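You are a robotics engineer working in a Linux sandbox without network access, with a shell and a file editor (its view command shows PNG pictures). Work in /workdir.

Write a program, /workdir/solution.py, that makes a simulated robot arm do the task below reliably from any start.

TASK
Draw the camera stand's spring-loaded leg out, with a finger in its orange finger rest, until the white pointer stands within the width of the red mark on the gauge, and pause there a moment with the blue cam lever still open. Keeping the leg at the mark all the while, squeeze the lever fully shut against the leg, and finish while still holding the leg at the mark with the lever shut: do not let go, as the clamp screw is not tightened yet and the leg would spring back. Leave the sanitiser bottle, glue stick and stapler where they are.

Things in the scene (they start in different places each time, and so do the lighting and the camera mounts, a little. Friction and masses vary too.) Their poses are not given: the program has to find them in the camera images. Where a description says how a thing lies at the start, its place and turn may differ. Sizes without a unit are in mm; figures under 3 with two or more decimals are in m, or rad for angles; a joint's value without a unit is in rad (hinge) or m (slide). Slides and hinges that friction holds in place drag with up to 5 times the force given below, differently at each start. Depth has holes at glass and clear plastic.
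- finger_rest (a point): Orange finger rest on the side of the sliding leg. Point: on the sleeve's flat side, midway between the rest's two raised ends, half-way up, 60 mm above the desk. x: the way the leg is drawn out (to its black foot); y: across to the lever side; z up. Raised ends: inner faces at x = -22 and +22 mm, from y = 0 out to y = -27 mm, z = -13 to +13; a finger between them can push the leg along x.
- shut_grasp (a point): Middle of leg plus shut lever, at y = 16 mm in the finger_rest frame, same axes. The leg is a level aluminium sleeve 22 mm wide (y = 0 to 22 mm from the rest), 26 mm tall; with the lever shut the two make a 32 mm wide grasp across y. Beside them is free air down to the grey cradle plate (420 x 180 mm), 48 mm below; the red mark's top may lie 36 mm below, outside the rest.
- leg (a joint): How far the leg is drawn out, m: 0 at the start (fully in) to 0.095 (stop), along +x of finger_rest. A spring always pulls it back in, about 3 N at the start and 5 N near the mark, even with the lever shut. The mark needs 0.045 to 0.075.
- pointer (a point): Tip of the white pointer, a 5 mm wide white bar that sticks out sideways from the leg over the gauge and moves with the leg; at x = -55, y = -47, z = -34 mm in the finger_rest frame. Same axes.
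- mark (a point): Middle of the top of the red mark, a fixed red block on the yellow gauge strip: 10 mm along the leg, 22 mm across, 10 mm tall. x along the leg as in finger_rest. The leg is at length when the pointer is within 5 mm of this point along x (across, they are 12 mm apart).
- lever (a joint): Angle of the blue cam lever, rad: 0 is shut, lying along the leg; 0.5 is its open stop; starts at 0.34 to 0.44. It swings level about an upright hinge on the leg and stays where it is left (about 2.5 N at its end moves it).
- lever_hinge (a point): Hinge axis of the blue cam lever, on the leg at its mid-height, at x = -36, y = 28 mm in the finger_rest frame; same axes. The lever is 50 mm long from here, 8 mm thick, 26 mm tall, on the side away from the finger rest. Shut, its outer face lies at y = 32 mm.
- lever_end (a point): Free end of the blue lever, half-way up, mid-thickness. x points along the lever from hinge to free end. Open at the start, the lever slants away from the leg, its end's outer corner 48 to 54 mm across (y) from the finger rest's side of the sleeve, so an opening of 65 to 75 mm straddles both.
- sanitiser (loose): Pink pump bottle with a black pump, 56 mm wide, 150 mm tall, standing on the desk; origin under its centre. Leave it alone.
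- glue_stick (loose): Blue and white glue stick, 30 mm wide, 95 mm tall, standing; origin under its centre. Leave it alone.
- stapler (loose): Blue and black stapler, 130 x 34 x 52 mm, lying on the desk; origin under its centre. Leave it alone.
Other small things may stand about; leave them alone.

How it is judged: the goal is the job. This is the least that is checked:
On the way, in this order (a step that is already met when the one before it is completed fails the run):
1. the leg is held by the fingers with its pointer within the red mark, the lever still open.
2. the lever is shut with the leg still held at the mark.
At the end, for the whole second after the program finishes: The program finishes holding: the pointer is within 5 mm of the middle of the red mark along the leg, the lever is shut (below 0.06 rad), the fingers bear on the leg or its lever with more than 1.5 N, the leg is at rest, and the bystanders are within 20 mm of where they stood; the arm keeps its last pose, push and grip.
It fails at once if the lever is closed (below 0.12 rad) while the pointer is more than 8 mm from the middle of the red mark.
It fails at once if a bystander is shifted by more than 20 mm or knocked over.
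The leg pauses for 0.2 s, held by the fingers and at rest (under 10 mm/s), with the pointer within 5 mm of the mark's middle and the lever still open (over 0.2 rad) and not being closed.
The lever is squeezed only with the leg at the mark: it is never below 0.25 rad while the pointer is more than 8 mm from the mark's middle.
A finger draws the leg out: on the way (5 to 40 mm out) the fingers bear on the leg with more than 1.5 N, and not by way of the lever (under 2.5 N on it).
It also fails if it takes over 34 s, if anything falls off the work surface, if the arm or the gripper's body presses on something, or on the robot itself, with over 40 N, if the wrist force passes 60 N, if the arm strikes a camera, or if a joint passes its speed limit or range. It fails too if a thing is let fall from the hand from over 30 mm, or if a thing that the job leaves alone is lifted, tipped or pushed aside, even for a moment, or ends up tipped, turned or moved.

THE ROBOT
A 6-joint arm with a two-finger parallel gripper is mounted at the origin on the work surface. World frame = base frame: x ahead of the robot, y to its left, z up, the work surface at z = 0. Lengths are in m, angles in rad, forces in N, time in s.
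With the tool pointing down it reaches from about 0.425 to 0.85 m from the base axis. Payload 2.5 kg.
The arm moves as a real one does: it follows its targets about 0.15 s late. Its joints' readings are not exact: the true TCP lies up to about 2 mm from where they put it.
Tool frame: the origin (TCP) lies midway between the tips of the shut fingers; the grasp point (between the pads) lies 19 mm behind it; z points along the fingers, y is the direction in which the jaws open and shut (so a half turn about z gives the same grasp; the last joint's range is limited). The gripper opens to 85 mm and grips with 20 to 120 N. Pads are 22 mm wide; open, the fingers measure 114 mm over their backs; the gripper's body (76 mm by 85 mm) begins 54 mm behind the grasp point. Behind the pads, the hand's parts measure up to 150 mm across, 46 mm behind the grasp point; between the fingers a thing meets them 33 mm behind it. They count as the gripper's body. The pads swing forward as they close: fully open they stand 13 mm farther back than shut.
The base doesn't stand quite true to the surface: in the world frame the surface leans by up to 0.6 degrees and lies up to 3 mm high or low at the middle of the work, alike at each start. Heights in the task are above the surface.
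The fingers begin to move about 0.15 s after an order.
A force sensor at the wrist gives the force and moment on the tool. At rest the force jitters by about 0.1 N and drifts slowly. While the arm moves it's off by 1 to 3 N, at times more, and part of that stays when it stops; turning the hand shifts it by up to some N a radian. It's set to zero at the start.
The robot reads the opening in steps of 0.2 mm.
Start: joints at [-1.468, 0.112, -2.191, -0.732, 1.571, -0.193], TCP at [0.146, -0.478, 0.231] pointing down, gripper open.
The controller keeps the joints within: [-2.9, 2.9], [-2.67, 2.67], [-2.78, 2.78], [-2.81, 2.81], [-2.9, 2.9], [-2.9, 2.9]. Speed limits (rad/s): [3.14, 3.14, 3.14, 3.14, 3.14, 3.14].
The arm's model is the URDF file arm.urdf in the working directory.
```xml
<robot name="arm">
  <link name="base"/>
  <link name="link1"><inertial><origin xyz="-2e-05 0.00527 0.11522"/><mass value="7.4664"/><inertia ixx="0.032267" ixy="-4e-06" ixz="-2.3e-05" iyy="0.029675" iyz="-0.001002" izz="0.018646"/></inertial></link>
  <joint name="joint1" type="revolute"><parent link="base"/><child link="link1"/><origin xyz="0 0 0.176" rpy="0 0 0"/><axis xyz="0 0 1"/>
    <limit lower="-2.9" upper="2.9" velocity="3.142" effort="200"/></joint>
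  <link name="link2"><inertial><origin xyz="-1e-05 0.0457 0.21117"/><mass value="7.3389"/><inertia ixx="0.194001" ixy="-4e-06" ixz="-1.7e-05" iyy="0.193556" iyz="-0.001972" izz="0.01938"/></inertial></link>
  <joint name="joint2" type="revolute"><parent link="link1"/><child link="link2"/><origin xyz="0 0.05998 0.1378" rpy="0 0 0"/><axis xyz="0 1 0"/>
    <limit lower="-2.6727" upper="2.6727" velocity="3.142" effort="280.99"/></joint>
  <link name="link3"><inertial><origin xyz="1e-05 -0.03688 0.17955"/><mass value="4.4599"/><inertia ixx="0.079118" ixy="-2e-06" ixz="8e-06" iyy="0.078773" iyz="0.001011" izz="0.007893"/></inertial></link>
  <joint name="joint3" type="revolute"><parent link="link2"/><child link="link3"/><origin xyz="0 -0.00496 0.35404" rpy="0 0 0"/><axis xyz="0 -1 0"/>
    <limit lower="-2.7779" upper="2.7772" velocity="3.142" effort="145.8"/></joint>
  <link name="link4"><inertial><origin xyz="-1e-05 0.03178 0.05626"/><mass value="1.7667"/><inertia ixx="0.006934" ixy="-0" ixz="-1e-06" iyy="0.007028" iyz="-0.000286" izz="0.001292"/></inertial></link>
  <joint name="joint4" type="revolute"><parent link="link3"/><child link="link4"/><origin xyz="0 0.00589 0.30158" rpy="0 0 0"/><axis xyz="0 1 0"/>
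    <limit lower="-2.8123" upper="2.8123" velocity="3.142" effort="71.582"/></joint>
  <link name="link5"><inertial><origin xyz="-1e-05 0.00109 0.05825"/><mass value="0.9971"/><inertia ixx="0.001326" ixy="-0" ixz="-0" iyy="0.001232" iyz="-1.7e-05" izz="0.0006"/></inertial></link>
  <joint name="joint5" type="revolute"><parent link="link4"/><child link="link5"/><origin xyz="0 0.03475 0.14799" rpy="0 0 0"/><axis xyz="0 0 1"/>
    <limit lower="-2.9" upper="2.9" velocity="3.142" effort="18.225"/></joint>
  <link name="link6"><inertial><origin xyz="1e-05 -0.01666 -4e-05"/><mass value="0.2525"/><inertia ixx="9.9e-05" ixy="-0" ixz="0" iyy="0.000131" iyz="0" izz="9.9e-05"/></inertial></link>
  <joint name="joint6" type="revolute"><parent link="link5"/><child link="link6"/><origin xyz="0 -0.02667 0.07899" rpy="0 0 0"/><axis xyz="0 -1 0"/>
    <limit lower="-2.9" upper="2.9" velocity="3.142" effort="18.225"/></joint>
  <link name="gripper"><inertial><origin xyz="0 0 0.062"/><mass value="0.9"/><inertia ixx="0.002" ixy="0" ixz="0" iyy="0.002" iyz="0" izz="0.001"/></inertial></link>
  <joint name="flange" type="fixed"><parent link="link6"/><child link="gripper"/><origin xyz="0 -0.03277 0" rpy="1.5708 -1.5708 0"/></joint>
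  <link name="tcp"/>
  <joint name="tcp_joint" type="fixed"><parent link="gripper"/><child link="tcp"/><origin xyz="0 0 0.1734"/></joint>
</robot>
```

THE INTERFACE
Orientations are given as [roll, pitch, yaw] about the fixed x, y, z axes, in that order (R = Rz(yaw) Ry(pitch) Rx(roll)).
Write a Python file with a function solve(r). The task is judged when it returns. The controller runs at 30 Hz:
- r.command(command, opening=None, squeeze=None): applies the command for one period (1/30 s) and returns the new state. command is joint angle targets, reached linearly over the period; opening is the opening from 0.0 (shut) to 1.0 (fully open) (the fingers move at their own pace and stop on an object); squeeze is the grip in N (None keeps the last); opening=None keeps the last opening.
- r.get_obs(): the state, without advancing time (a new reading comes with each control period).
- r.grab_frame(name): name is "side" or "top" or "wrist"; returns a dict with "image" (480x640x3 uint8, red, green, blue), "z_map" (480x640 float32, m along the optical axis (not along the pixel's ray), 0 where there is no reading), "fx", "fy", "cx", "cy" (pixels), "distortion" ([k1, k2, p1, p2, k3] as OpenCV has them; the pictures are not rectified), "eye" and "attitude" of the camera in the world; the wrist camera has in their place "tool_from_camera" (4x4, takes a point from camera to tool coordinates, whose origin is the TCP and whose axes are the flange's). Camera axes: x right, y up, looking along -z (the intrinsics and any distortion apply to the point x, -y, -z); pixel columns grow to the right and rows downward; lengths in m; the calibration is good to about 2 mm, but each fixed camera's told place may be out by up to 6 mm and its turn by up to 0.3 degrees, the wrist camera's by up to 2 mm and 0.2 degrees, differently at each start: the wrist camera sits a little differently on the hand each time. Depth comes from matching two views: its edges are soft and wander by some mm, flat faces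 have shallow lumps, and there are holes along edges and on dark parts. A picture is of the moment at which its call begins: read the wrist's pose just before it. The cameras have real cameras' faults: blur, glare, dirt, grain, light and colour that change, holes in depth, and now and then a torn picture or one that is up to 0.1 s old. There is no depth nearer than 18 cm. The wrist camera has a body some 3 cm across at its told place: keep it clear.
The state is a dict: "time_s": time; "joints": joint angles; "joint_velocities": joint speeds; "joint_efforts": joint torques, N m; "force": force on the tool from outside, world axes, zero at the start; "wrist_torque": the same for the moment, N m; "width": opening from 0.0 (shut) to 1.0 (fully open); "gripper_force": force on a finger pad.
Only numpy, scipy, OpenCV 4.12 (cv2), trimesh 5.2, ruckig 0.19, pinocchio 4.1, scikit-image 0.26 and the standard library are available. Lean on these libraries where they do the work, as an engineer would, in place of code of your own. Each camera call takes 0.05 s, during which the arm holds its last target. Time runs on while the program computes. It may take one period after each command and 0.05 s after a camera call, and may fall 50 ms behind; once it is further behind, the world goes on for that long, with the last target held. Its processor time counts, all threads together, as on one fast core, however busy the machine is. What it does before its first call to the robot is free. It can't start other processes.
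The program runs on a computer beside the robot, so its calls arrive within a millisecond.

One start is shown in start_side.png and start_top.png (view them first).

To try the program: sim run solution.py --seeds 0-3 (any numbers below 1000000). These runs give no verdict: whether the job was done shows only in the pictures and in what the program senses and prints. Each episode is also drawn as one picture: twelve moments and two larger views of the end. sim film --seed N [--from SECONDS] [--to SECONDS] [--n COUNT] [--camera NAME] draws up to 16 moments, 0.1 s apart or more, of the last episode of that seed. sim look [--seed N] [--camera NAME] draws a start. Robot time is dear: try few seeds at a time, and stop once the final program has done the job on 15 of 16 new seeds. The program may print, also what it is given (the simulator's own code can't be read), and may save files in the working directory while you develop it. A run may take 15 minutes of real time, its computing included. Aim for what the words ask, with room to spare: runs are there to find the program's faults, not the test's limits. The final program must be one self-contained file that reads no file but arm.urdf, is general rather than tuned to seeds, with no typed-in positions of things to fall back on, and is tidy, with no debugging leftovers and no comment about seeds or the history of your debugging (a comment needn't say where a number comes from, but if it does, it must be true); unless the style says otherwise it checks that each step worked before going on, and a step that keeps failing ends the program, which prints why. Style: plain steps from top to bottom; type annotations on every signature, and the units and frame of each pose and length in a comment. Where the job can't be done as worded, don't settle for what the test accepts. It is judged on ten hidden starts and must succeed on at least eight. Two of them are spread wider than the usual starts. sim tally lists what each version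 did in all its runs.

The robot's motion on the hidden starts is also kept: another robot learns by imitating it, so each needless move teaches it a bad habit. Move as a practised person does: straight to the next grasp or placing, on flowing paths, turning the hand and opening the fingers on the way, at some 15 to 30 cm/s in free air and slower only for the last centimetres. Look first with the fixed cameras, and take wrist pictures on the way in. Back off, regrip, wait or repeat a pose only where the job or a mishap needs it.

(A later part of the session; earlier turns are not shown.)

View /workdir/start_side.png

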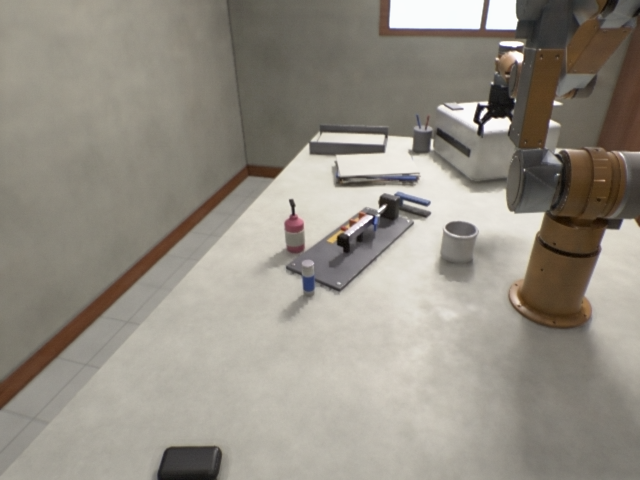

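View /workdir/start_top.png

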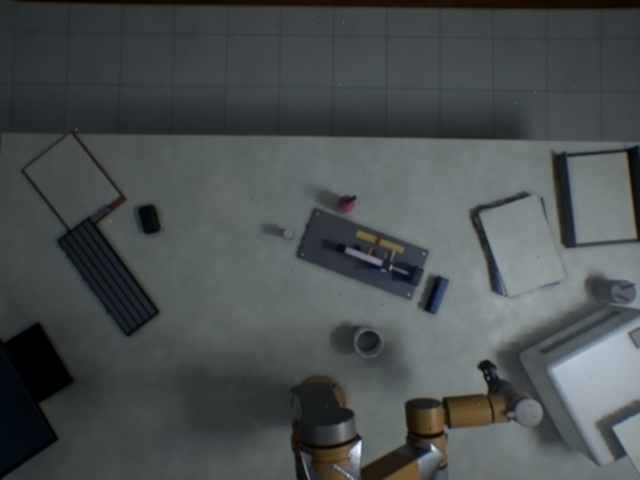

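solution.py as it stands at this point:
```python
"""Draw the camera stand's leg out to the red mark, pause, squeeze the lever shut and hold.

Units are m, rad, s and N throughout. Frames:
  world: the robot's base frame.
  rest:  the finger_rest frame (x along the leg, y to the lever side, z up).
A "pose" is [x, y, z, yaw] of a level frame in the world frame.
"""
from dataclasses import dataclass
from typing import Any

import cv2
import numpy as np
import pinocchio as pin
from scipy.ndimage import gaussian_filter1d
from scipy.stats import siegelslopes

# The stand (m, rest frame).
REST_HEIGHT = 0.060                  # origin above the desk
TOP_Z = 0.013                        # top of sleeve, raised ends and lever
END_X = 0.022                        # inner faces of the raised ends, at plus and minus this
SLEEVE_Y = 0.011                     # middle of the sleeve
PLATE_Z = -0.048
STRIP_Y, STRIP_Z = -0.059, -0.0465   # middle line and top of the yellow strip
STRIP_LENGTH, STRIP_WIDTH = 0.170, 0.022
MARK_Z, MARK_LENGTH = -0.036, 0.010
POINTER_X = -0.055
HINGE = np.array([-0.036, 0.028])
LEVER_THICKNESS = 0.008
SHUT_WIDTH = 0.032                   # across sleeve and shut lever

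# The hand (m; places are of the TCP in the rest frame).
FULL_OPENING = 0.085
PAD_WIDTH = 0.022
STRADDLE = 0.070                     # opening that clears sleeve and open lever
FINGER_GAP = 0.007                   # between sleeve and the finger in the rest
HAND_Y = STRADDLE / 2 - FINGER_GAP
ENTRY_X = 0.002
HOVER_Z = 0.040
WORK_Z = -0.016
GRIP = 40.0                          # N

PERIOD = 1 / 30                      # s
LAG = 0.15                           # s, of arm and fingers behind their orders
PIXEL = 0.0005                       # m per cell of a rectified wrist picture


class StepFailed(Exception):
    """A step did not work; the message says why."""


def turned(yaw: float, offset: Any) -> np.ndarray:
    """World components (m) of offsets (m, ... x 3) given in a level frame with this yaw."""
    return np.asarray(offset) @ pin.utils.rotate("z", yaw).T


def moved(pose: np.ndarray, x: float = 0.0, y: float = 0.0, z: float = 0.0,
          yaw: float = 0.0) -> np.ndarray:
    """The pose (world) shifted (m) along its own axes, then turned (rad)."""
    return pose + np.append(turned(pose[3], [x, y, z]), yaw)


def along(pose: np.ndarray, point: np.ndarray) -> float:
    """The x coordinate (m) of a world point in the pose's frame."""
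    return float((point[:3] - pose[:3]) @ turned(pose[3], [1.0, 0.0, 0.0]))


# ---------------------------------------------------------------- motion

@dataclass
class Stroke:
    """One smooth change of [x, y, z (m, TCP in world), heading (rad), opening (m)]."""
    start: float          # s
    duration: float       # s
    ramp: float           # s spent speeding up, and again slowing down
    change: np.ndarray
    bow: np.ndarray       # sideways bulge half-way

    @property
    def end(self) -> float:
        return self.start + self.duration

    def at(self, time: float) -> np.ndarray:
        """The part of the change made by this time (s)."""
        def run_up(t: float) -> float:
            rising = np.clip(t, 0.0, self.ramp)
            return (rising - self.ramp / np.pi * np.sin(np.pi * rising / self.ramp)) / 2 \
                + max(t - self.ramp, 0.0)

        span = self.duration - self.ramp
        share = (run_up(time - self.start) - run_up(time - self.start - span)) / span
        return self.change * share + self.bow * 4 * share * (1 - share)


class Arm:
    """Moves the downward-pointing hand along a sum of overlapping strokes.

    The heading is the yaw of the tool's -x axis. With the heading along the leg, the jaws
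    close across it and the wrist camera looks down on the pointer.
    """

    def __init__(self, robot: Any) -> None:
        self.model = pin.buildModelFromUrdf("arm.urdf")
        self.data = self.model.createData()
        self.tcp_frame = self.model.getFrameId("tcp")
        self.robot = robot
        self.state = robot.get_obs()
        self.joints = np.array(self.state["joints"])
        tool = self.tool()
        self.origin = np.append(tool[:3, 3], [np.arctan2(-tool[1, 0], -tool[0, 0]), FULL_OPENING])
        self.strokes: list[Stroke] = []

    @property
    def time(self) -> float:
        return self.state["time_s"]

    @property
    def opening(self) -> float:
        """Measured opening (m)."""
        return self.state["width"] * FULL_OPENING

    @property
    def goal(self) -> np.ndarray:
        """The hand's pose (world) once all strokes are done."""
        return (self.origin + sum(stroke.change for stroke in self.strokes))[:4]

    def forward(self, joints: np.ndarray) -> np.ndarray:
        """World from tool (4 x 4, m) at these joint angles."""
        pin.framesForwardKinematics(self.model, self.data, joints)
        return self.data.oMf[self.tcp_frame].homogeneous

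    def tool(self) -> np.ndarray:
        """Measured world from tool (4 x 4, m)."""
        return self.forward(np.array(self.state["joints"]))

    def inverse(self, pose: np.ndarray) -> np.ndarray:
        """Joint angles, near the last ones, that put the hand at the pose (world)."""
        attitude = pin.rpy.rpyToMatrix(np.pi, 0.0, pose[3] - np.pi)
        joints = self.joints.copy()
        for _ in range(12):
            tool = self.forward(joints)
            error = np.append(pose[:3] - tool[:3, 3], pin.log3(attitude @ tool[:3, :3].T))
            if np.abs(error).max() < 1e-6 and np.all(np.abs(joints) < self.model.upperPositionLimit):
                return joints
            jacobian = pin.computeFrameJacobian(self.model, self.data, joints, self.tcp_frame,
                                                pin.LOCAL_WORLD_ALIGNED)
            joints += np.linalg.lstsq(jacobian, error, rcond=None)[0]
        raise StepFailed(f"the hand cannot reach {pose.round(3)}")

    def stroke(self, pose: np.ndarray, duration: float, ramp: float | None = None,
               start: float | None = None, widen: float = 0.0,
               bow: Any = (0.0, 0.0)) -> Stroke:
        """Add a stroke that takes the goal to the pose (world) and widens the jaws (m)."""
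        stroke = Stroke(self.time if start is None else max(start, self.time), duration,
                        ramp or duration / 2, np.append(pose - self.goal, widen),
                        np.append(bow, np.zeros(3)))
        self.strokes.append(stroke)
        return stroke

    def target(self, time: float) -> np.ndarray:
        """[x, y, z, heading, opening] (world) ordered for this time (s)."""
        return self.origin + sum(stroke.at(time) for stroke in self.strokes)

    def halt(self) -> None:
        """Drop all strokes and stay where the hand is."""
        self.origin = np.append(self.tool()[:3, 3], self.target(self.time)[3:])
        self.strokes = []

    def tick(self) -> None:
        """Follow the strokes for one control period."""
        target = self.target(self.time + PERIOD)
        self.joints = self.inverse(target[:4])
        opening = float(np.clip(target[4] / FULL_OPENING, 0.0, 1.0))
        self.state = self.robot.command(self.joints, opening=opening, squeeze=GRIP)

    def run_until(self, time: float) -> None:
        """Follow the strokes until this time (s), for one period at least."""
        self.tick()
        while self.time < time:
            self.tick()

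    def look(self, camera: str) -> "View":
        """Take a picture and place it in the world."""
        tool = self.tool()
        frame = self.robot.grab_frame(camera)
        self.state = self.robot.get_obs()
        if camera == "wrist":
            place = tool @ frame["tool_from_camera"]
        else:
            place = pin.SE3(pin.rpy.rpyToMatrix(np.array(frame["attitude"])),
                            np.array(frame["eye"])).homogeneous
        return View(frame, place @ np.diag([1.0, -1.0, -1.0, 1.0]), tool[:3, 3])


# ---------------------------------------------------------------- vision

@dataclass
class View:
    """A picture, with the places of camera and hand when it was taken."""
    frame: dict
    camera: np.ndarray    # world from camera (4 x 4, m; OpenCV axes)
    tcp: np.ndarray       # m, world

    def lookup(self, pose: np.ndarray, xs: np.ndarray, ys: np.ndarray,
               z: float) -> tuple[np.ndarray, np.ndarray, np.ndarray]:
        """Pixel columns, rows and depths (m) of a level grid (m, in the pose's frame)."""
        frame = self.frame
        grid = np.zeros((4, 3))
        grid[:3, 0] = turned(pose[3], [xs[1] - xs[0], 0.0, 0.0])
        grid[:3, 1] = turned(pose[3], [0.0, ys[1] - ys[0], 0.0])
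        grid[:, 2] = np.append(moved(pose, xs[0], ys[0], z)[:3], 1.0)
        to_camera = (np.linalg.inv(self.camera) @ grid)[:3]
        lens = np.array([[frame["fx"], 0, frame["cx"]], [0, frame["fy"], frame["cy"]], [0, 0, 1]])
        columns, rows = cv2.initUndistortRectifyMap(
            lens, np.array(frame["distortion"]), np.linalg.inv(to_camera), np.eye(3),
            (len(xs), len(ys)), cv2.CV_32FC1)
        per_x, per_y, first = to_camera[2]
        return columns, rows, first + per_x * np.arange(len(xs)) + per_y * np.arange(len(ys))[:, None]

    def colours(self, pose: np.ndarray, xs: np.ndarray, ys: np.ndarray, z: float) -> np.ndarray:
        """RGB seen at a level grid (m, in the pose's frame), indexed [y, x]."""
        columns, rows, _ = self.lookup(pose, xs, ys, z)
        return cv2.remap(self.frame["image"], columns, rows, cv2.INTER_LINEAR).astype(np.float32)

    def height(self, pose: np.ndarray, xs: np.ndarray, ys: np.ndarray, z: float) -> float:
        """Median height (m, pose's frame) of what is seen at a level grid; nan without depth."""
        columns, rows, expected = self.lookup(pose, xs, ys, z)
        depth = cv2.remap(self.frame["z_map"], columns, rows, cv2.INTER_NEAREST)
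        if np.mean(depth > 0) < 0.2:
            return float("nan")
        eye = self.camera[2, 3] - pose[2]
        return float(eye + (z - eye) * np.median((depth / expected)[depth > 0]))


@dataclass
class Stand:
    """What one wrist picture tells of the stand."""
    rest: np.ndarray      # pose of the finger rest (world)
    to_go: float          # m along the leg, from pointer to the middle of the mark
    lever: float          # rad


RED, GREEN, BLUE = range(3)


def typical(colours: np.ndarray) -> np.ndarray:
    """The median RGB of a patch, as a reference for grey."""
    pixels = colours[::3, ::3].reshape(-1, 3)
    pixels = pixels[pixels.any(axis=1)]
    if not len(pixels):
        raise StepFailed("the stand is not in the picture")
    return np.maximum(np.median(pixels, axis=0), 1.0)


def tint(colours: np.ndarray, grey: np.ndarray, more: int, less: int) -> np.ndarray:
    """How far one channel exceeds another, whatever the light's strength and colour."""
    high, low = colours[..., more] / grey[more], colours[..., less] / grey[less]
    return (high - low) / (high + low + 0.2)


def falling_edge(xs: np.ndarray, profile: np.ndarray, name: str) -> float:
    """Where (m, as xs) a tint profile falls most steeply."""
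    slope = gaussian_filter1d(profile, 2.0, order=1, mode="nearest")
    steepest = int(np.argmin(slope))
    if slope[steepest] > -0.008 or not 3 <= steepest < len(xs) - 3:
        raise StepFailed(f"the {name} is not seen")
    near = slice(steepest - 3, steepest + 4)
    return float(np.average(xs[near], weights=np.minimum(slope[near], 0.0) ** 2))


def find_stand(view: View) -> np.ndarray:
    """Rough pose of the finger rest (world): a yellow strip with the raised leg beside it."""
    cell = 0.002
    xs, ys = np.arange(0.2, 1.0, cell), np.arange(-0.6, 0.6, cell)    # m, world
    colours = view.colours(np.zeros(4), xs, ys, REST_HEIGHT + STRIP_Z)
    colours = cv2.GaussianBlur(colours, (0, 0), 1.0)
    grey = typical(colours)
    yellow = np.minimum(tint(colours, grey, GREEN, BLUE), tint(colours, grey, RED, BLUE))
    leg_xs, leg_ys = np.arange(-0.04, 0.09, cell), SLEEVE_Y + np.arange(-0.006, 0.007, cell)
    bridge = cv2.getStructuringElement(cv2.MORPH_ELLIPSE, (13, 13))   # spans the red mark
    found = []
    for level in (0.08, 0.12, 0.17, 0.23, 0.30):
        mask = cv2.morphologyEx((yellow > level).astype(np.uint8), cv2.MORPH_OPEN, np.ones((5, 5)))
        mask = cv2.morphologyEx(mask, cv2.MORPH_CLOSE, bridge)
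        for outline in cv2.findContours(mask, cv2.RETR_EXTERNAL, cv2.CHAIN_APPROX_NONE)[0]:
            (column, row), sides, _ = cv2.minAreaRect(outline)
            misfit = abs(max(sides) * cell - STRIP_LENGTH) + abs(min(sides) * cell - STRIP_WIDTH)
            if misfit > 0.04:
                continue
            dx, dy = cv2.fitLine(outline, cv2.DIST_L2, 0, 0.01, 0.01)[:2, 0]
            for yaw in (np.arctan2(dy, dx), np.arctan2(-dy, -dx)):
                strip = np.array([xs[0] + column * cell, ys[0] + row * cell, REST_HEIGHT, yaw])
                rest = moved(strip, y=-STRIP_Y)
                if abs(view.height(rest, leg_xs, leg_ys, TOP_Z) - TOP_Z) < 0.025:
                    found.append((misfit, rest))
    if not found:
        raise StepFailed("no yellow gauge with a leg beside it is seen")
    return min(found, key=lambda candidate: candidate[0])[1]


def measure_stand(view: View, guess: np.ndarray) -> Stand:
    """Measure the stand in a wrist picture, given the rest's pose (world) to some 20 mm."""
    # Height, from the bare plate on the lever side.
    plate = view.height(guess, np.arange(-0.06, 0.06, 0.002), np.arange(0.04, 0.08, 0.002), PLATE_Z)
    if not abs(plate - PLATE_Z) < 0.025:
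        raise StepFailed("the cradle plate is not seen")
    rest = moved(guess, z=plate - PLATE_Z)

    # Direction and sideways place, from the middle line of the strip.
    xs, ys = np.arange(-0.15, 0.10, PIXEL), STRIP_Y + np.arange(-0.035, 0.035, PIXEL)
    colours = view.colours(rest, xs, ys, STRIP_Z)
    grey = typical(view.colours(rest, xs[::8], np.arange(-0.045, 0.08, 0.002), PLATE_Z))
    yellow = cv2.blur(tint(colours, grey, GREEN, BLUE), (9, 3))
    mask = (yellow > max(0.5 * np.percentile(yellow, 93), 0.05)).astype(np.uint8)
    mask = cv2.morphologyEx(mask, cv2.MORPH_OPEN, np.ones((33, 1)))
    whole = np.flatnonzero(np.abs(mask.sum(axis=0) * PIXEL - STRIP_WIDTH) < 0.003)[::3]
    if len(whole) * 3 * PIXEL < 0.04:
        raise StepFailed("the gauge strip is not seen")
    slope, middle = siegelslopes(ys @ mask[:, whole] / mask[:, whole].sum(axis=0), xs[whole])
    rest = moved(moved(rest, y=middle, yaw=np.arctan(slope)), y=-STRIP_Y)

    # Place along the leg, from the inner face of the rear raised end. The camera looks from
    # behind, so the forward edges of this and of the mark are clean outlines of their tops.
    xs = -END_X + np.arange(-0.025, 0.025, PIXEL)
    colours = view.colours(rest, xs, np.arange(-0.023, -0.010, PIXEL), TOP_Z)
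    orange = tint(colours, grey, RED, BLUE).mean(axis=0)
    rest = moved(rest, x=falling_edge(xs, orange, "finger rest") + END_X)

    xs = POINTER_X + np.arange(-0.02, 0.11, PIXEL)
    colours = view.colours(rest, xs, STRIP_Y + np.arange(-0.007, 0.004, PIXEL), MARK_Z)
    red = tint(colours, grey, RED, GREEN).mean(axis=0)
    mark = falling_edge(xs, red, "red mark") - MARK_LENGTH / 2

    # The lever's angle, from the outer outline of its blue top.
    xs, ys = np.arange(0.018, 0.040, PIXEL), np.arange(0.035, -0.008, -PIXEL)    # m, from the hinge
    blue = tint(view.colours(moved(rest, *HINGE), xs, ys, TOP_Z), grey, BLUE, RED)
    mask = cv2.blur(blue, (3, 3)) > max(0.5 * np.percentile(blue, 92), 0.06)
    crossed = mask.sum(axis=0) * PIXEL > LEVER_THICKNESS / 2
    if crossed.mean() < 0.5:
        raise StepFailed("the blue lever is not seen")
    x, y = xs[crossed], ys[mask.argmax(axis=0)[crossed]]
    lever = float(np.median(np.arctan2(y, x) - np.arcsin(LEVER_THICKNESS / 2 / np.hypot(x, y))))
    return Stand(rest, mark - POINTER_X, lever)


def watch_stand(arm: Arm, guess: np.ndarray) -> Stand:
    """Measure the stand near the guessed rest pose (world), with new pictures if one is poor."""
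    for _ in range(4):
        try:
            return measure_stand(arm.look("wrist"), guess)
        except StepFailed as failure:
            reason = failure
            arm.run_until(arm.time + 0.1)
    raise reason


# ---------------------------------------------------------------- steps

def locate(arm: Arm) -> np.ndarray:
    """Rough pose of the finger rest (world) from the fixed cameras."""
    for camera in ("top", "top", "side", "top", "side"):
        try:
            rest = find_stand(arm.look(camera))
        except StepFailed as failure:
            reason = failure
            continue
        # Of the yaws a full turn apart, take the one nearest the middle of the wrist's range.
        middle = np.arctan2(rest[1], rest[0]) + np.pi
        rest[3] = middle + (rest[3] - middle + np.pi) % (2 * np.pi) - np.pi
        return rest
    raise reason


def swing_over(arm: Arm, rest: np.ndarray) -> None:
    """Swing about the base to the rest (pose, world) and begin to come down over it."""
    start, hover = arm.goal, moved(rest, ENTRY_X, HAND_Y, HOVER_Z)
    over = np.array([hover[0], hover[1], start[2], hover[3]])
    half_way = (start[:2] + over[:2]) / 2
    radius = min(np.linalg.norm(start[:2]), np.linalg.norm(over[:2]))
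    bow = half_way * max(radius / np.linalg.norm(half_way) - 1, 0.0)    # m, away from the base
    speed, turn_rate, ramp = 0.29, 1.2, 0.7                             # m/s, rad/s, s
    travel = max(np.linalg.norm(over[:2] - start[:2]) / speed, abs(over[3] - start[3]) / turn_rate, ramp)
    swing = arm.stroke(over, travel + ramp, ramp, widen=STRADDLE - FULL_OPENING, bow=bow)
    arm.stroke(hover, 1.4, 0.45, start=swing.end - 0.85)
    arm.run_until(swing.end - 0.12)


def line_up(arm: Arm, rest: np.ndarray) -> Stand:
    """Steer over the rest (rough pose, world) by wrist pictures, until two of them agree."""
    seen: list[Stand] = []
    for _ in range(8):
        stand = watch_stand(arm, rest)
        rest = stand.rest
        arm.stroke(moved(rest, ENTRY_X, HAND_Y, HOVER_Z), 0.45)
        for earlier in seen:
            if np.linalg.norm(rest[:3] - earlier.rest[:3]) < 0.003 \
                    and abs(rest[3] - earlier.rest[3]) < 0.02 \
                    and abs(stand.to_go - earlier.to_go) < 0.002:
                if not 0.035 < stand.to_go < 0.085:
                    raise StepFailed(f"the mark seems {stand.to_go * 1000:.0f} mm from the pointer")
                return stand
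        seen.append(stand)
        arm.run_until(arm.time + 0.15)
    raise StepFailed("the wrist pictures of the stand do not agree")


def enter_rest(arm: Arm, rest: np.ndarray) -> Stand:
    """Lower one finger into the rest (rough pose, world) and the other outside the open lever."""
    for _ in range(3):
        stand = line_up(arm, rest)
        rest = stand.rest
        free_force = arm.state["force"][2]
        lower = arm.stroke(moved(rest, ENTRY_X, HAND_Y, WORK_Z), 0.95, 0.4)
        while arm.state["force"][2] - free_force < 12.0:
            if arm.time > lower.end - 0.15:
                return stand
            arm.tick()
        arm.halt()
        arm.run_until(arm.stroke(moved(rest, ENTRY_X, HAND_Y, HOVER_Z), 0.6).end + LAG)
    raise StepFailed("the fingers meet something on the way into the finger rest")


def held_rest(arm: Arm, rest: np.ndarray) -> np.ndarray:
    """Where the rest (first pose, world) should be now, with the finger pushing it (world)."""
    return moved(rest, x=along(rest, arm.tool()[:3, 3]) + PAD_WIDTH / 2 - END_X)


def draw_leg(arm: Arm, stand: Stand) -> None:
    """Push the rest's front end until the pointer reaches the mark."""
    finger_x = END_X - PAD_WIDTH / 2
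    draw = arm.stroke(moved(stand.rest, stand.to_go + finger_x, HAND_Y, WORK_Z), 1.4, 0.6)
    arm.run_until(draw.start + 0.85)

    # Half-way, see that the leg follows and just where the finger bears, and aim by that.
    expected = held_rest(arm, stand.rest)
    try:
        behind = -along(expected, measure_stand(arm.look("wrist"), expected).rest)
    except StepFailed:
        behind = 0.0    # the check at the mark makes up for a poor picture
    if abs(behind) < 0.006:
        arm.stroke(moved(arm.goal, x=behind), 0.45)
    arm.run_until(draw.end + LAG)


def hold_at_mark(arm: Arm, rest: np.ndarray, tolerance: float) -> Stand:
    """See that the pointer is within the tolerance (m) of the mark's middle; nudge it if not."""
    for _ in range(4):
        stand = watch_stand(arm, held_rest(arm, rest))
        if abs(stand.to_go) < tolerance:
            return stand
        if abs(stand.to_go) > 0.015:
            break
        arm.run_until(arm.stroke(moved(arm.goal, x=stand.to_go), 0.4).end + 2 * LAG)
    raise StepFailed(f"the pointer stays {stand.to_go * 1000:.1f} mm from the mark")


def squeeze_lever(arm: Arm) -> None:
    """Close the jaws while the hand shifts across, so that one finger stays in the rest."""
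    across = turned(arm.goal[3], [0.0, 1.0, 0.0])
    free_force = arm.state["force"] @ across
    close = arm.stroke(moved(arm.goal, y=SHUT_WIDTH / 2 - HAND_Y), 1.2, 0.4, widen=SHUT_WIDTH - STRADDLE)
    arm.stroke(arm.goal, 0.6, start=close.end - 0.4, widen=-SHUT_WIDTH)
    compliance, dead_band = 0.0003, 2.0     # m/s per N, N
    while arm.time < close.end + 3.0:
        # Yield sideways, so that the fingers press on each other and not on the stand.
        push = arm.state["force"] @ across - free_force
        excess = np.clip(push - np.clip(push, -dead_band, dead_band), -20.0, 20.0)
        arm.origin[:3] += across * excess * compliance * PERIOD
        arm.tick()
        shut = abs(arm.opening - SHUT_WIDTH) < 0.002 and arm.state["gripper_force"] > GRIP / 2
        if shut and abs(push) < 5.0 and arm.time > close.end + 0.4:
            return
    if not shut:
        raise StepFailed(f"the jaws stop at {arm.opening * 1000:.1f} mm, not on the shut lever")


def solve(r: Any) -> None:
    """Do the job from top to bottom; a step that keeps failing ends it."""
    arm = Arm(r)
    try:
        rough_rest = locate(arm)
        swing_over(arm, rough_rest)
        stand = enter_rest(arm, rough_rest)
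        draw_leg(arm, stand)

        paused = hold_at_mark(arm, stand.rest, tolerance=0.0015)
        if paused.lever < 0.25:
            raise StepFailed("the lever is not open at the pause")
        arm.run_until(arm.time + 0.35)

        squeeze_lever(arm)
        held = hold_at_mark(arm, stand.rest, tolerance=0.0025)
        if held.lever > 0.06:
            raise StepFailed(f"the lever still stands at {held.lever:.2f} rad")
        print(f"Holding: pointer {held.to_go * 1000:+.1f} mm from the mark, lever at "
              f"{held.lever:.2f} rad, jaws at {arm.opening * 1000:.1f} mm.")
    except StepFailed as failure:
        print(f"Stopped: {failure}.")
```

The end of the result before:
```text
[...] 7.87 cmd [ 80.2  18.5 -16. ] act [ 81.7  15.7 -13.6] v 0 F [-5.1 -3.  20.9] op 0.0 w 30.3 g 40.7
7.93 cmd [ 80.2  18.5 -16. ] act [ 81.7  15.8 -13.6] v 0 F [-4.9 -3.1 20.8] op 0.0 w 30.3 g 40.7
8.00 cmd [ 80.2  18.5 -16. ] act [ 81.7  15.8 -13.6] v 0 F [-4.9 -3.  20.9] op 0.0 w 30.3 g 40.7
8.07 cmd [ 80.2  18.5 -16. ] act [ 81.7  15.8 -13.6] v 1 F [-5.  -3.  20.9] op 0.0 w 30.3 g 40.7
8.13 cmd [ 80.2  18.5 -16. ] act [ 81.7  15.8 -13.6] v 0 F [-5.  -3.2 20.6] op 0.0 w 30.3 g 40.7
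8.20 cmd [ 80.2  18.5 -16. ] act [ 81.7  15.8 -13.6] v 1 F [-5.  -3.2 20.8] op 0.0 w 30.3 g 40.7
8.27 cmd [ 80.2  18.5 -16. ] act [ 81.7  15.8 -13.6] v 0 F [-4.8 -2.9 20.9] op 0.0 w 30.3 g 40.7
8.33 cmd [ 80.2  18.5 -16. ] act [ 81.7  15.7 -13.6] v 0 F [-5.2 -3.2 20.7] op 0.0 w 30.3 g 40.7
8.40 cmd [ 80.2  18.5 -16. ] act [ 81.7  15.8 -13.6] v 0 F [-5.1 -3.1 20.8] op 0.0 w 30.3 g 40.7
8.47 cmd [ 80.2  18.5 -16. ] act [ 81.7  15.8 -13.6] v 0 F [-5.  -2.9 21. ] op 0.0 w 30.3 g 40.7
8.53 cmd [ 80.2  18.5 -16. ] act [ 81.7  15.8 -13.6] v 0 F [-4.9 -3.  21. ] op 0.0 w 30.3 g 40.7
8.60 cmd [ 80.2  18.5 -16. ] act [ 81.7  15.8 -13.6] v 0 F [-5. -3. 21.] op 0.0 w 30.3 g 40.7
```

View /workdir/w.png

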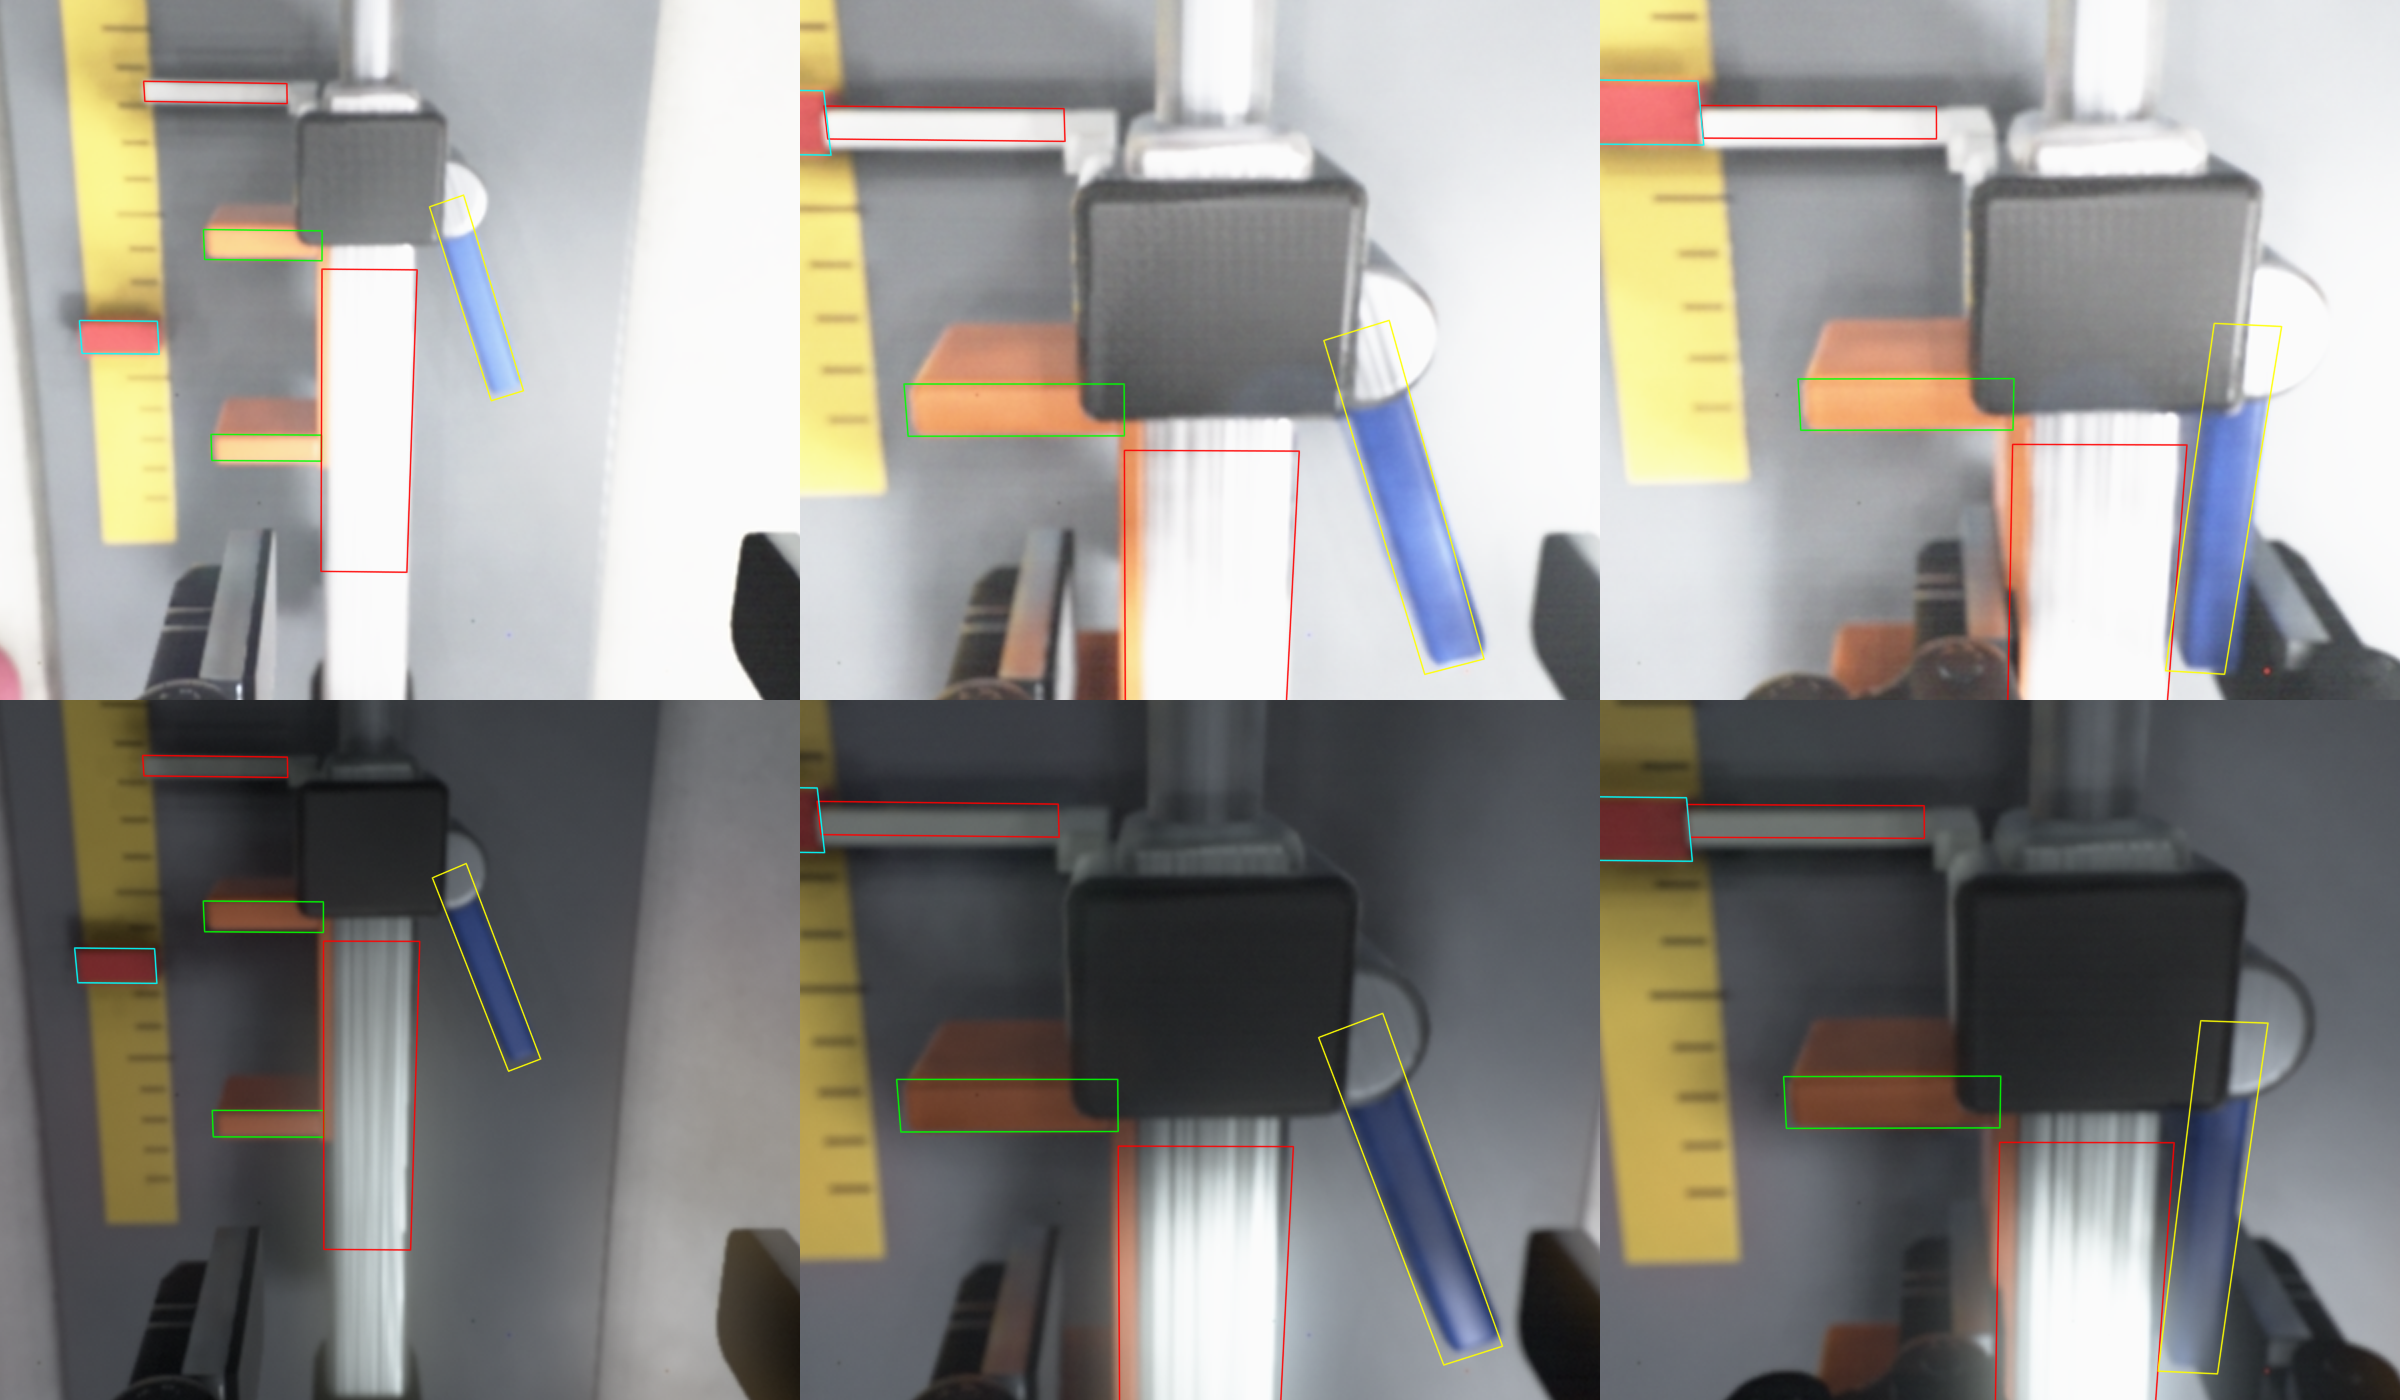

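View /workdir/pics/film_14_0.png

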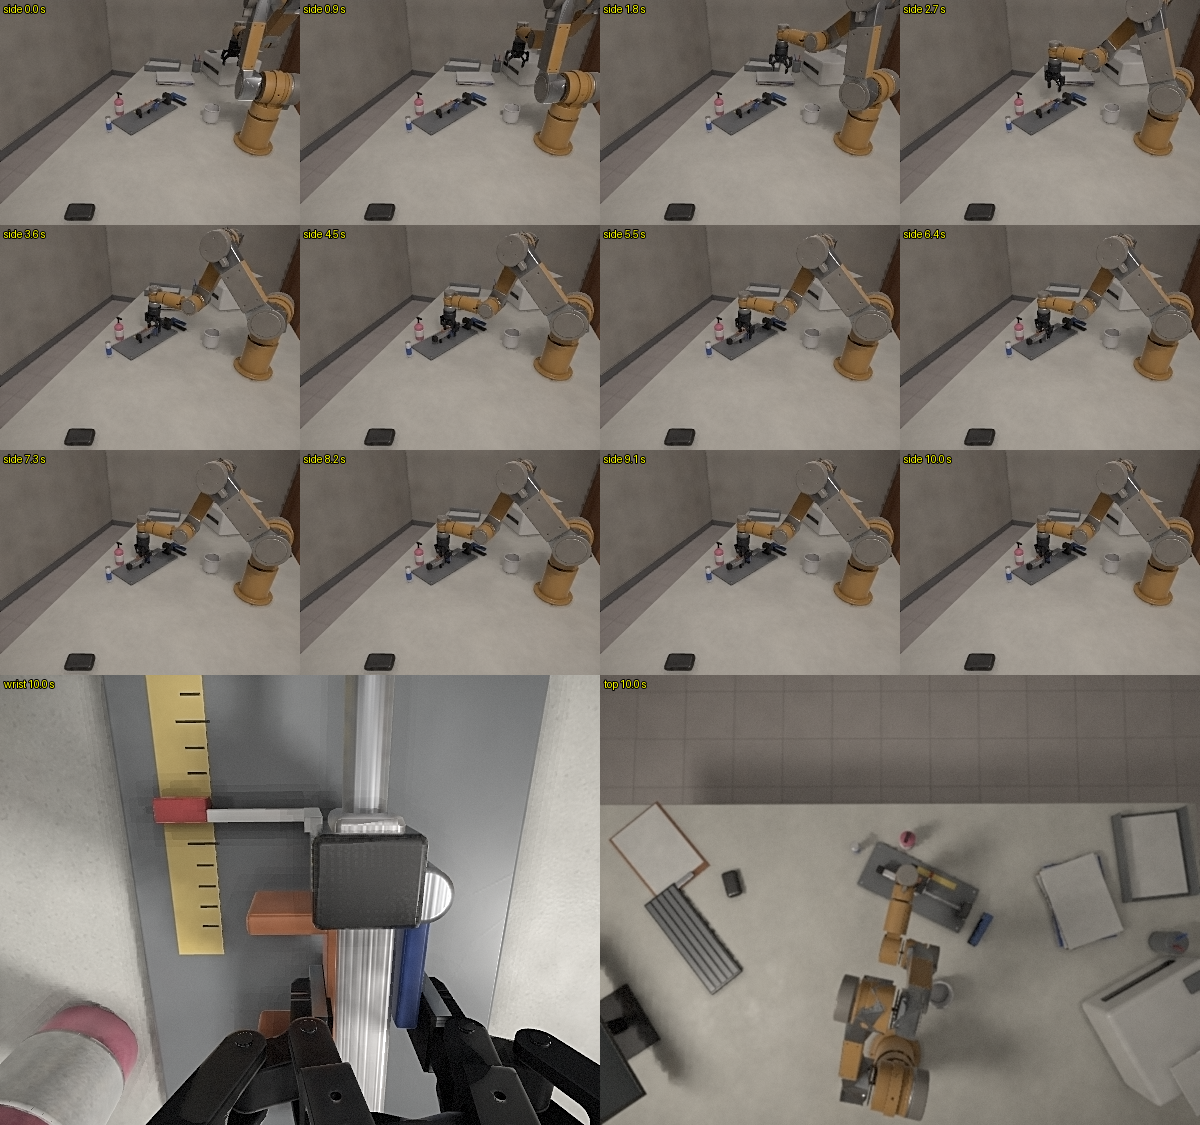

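```bash
cd /workdir; python3 - <<'E'
s=open('solution.py').read()
def rep(a,b):
    global s
    assert a in s,a
    s=s.replace(a,b)
rep("SLEEVE_Y = 0.011 ","END_ROUNDING = 0.0008                # how far their rounded tops seem to stand short of that\nSLEEVE_Y = 0.011 ")
rep('"finger rest") + END_X)','"finger rest") + END_ROUNDING + END_X)')
rep('''ENTRY_X = 0.002
HOVER_Z = 0.040
WORK_Z = -0.016
GRIP = 40.0                          # N
''','''ENTRY_X = 0.002                      # pad clear of both raised ends
PUSH_X = END_X - PAD_WIDTH / 2       # pad against the front raised end
HOVER_Z = 0.040                      # fingertips well above the stand
WORK_Z = -0.017                      # pads beside the sleeve
PAD_SWING = 0.006                    # the pads come forward by this as they close on the lever
GRIP, FIRM_GRIP = 40.0, 90.0         # N
''')
rep("squeeze=GRIP)","squeeze=self.grip)")
rep("        self.strokes: list[Stroke] = []\n","        self.strokes: list[Stroke] = []\n        self.grip = GRIP\n")
rep('''    # Height, from the bare plate on the lever side.
''','''    # Height, from the bare plate on the lever side; too near for depth, the guess stands.
''')
rep('''    if not abs(plate - PLATE_Z) < 0.025:
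        raise StepFailed("the cradle plate is not seen")
    rest = moved(guess, z=plate - PLATE_Z)
''','''    if abs(plate - PLATE_Z) > 0.025:
        raise StepFailed("the cradle plate is not where it should be")
    rest = guess if np.isnan(plate) else moved(guess, z=plate - PLATE_Z)
''')
rep('''        while arm.state["force"][2] - free_force < 12.0:
            if arm.time > lower.end - 0.15:
''','''        arm.stroke(moved(rest, PUSH_X, HAND_Y, WORK_Z), 0.6, start=lower.end - 0.35)
        while arm.state["force"][2] - free_force < 12.0:
            if arm.time > lower.end - 0.12:
''')
rep("+ PAD_WIDTH / 2 - END_X)","- PUSH_X)")
rep("    finger_x = END_X - PAD_WIDTH / 2\n","")
rep("stand.to_go + finger_x, HAND_Y, WORK_Z), 1.4, 0.6)","PUSH_X + stand.to_go, HAND_Y, WORK_Z), 1.3, 0.5)")
rep("draw.start + 0.85","draw.start + 0.75")
rep("arm.time + 0.35)","arm.time + 0.3)")
a=s.index("def squeeze_lever");b=s.index("def solve")
s=s[:a]+'''def squeeze_lever(arm: Arm) -> None:
    """Close the jaws while the hand shifts across, so that one finger stays in the rest."""
    heading, first_force = arm.goal[3], np.array(arm.state["force"])
    close = arm.stroke(moved(arm.goal, y=SHUT_WIDTH / 2 - HAND_Y, z=PAD_SWING), 1.3, 0.45,
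                       widen=SHUT_WIDTH - STRADDLE)
    arm.stroke(arm.goal, 0.6, start=close.end - 0.2, widen=-SHUT_WIDTH)
    compliance, dead_band = np.array([0.0, 0.0003, 0.0003]), 3.0    # m/s per N (rest axes), N
    while True:
        # Yield across and upward, so that the fingers squeeze the leg without leaning on it.
        push = turned(-heading, arm.state["force"] - first_force)
        excess = np.clip(push - np.clip(push, -dead_band, dead_band), -20.0, 20.0)
        arm.origin[:3] += turned(heading, excess * compliance * PERIOD)
        arm.tick()

        overdue = arm.time - close.end
        shut = abs(arm.opening - SHUT_WIDTH + 0.002) < 0.0025    # the pads give by some 2 mm
        gripped = shut and arm.state["gripper_force"] > GRIP / 2
        if gripped and overdue > 0.4 and (np.abs(excess[1:]).max() < 4.0 or overdue > 1.5):
            return
        if not shut and overdue > 0.4:
            arm.grip = min(arm.grip + 2.0, FIRM_GRIP)
        if overdue > 3.0:
            raise StepFailed(f"the jaws stop at {arm.opening * 1000:.1f} mm, not on the shut lever")


'''+s[b:]
open('solution.py','w').write(s)
E
cat solution.py wrap.txt > dev.py; sim run dev.py --seeds 0,2,6,8 || sim run dev.py --seeds 2-5
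```

```text
seed 0: ran (10.33 s)
  peaks (forces smoothed over 0.04 s; joint_speed as a share of its limit): {'wrist_N': 24.77, 'joint_speed': 0.32}
  printed:
      t=2.58 z=0.174 rest [ 0.5896 -0.1228  0.0556  1.1116] tcp in rest [ -2.3  31.8 118.6] togo 67.4 lever 0.358
      t=2.80 z=0.148 rest [ 0.589  -0.1233  0.0556  1.1071] tcp in rest [ 5.3 29.  92.1] togo 68.1 lever 0.349
      t=4.45 z=0.039 rest [ 0.6029 -0.0949  0.0557  1.1071] tcp in rest [ 10.3  27.2 -16.4] togo 36.9 lever 0.334
      t=5.13 z=0.039 rest [ 0.6183 -0.0631  0.0558  1.1071] tcp in rest [ 10.3  26.7 -16.6] togo 1.7 lever 0.330
      t=5.88 z=0.039 rest [ 0.6191 -0.0615  0.0558  1.1071] tcp in rest [ 10.3  26.7 -16.6] togo 0.1 lever 0.332
      t=7.93 z=0.045 rest [ 0.6194 -0.0607  0.0557  1.112 ] tcp in rest [ 10.7  14.7 -10.8] togo -1.0 lever -0.035
    Holding: pointer -1.0 mm from the mark, lever at -0.03 rad, jaws at 30.1 mm.
    logs/3_45869.pkl
seed 2: ran (9.72 s)
  peaks (forces smoothed over 0.04 s; joint_speed as a share of its limit): {'wrist_N': 11.9, 'joint_speed': 0.32}
  printed:
      t=2.72 z=0.177 rest [0.4935 0.0152 0.0562 1.173 ] tcp in rest [ -5.3  16.7 120.9] togo 61.6 lever 0.360
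      t=2.93 z=0.150 rest [0.4933 0.0146 0.056  1.173 ] tcp in rest [ 4.  19.1 93.7] togo 62.1 lever 0.354
      t=4.58 z=0.040 rest [0.5042 0.0417 0.0557 1.173 ] tcp in rest [ 10.6  26.8 -16. ] togo 33.2 lever 0.340
      t=5.27 z=0.040 rest [0.5168 0.0717 0.0557 1.173 ] tcp in rest [ 10.4  27.  -16.1] togo 1.0 lever 0.353
      t=7.32 z=0.044 rest [0.5171 0.0724 0.0558 1.173 ] tcp in rest [ 10.4  15.2 -11.5] togo 0.2 lever -0.064
    Holding: pointer +0.2 mm from the mark, lever at -0.06 rad, jaws at 30.3 mm.
    logs/4_45250.pkl
seed 6: ran (9.78 s)
  peaks (forces smoothed over 0.04 s; joint_speed as a share of its limit): {'wrist_N': 35.29, 'joint_speed': 0.26}
  printed:
      t=2.75 z=0.175 rest [ 0.6272 -0.0654  0.0559  1.4486] tcp in rest [ -7.5  37.6 118.8] togo 73.6 lever 0.411
      t=2.97 z=0.149 rest [ 0.6269 -0.0658  0.0561  1.4432] tcp in rest [-0.9 32.  92.6] togo 74.2 lever 0.403
      t=4.62 z=0.040 rest [ 0.6307 -0.0327  0.0563  1.4471] tcp in rest [ 11.4  27.2 -16.6] togo 40.5 lever 0.397
      t=5.33 z=0.040 rest [0.6357 0.0067 0.0565 1.4432] tcp in rest [ 11.2  27.2 -16.9] togo 1.1 lever 0.403
      t=7.38 z=0.046 rest [0.6357 0.0072 0.0566 1.4432] tcp in rest [ 11.3  15.3 -10.8] togo 0.7 lever -0.035
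    Holding: pointer +0.7 mm from the mark, lever at -0.03 rad, jaws at 29.9 mm.
    logs/2_47824.pkl
seed 8: ran (10.87 s)
  peaks (forces smoothed over 0.04 s; joint_speed as a share of its limit): {'wrist_N': 26.08, 'joint_speed': 0.21}
  printed:
      t=3.05 z=0.179 rest [0.5359 0.1384 0.0586 1.8352] tcp in rest [-13.   33.3 120.7] togo 69.4 lever 0.410
      t=3.27 z=0.152 rest [0.5358 0.1379 0.0585 1.8311] tcp in rest [-2.2 30.4 93.4] togo 70.1 lever 0.402
      t=4.92 z=0.042 rest [0.5275 0.1683 0.0576 1.8341] tcp in rest [ 11.5  27.5 -15.5] togo 39.0 lever 0.395
      t=5.63 z=0.042 rest [0.5175 0.2044 0.0578 1.8311] tcp in rest [ 11.5  27.3 -15.7] togo 2.1 lever 0.395
      t=6.38 z=0.042 rest [0.517  0.2065 0.0578 1.8311] tcp in rest [ 11.5  27.4 -15.7] togo 0.0 lever 0.394
      t=8.47 z=0.048 rest [0.5169 0.2069 0.0578 1.8311] tcp in rest [ 11.5  15.6 -10.1] togo -0.1 lever -0.093
    Holding: pointer -0.1 mm from the mark, lever at -0.09 rad, jaws at 29.9 mm.
    logs/5_47307.pkl
seed 0 drawn, picture: /workdir/pics/film_18_0.png
seed 2 drawn, picture: /workdir/pics/film_18_2.png
seed 6 drawn, picture: /workdir/pics/film_18_6.png
seed 8 drawn, picture: /workdir/pics/film_18_8.png
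4 run
```

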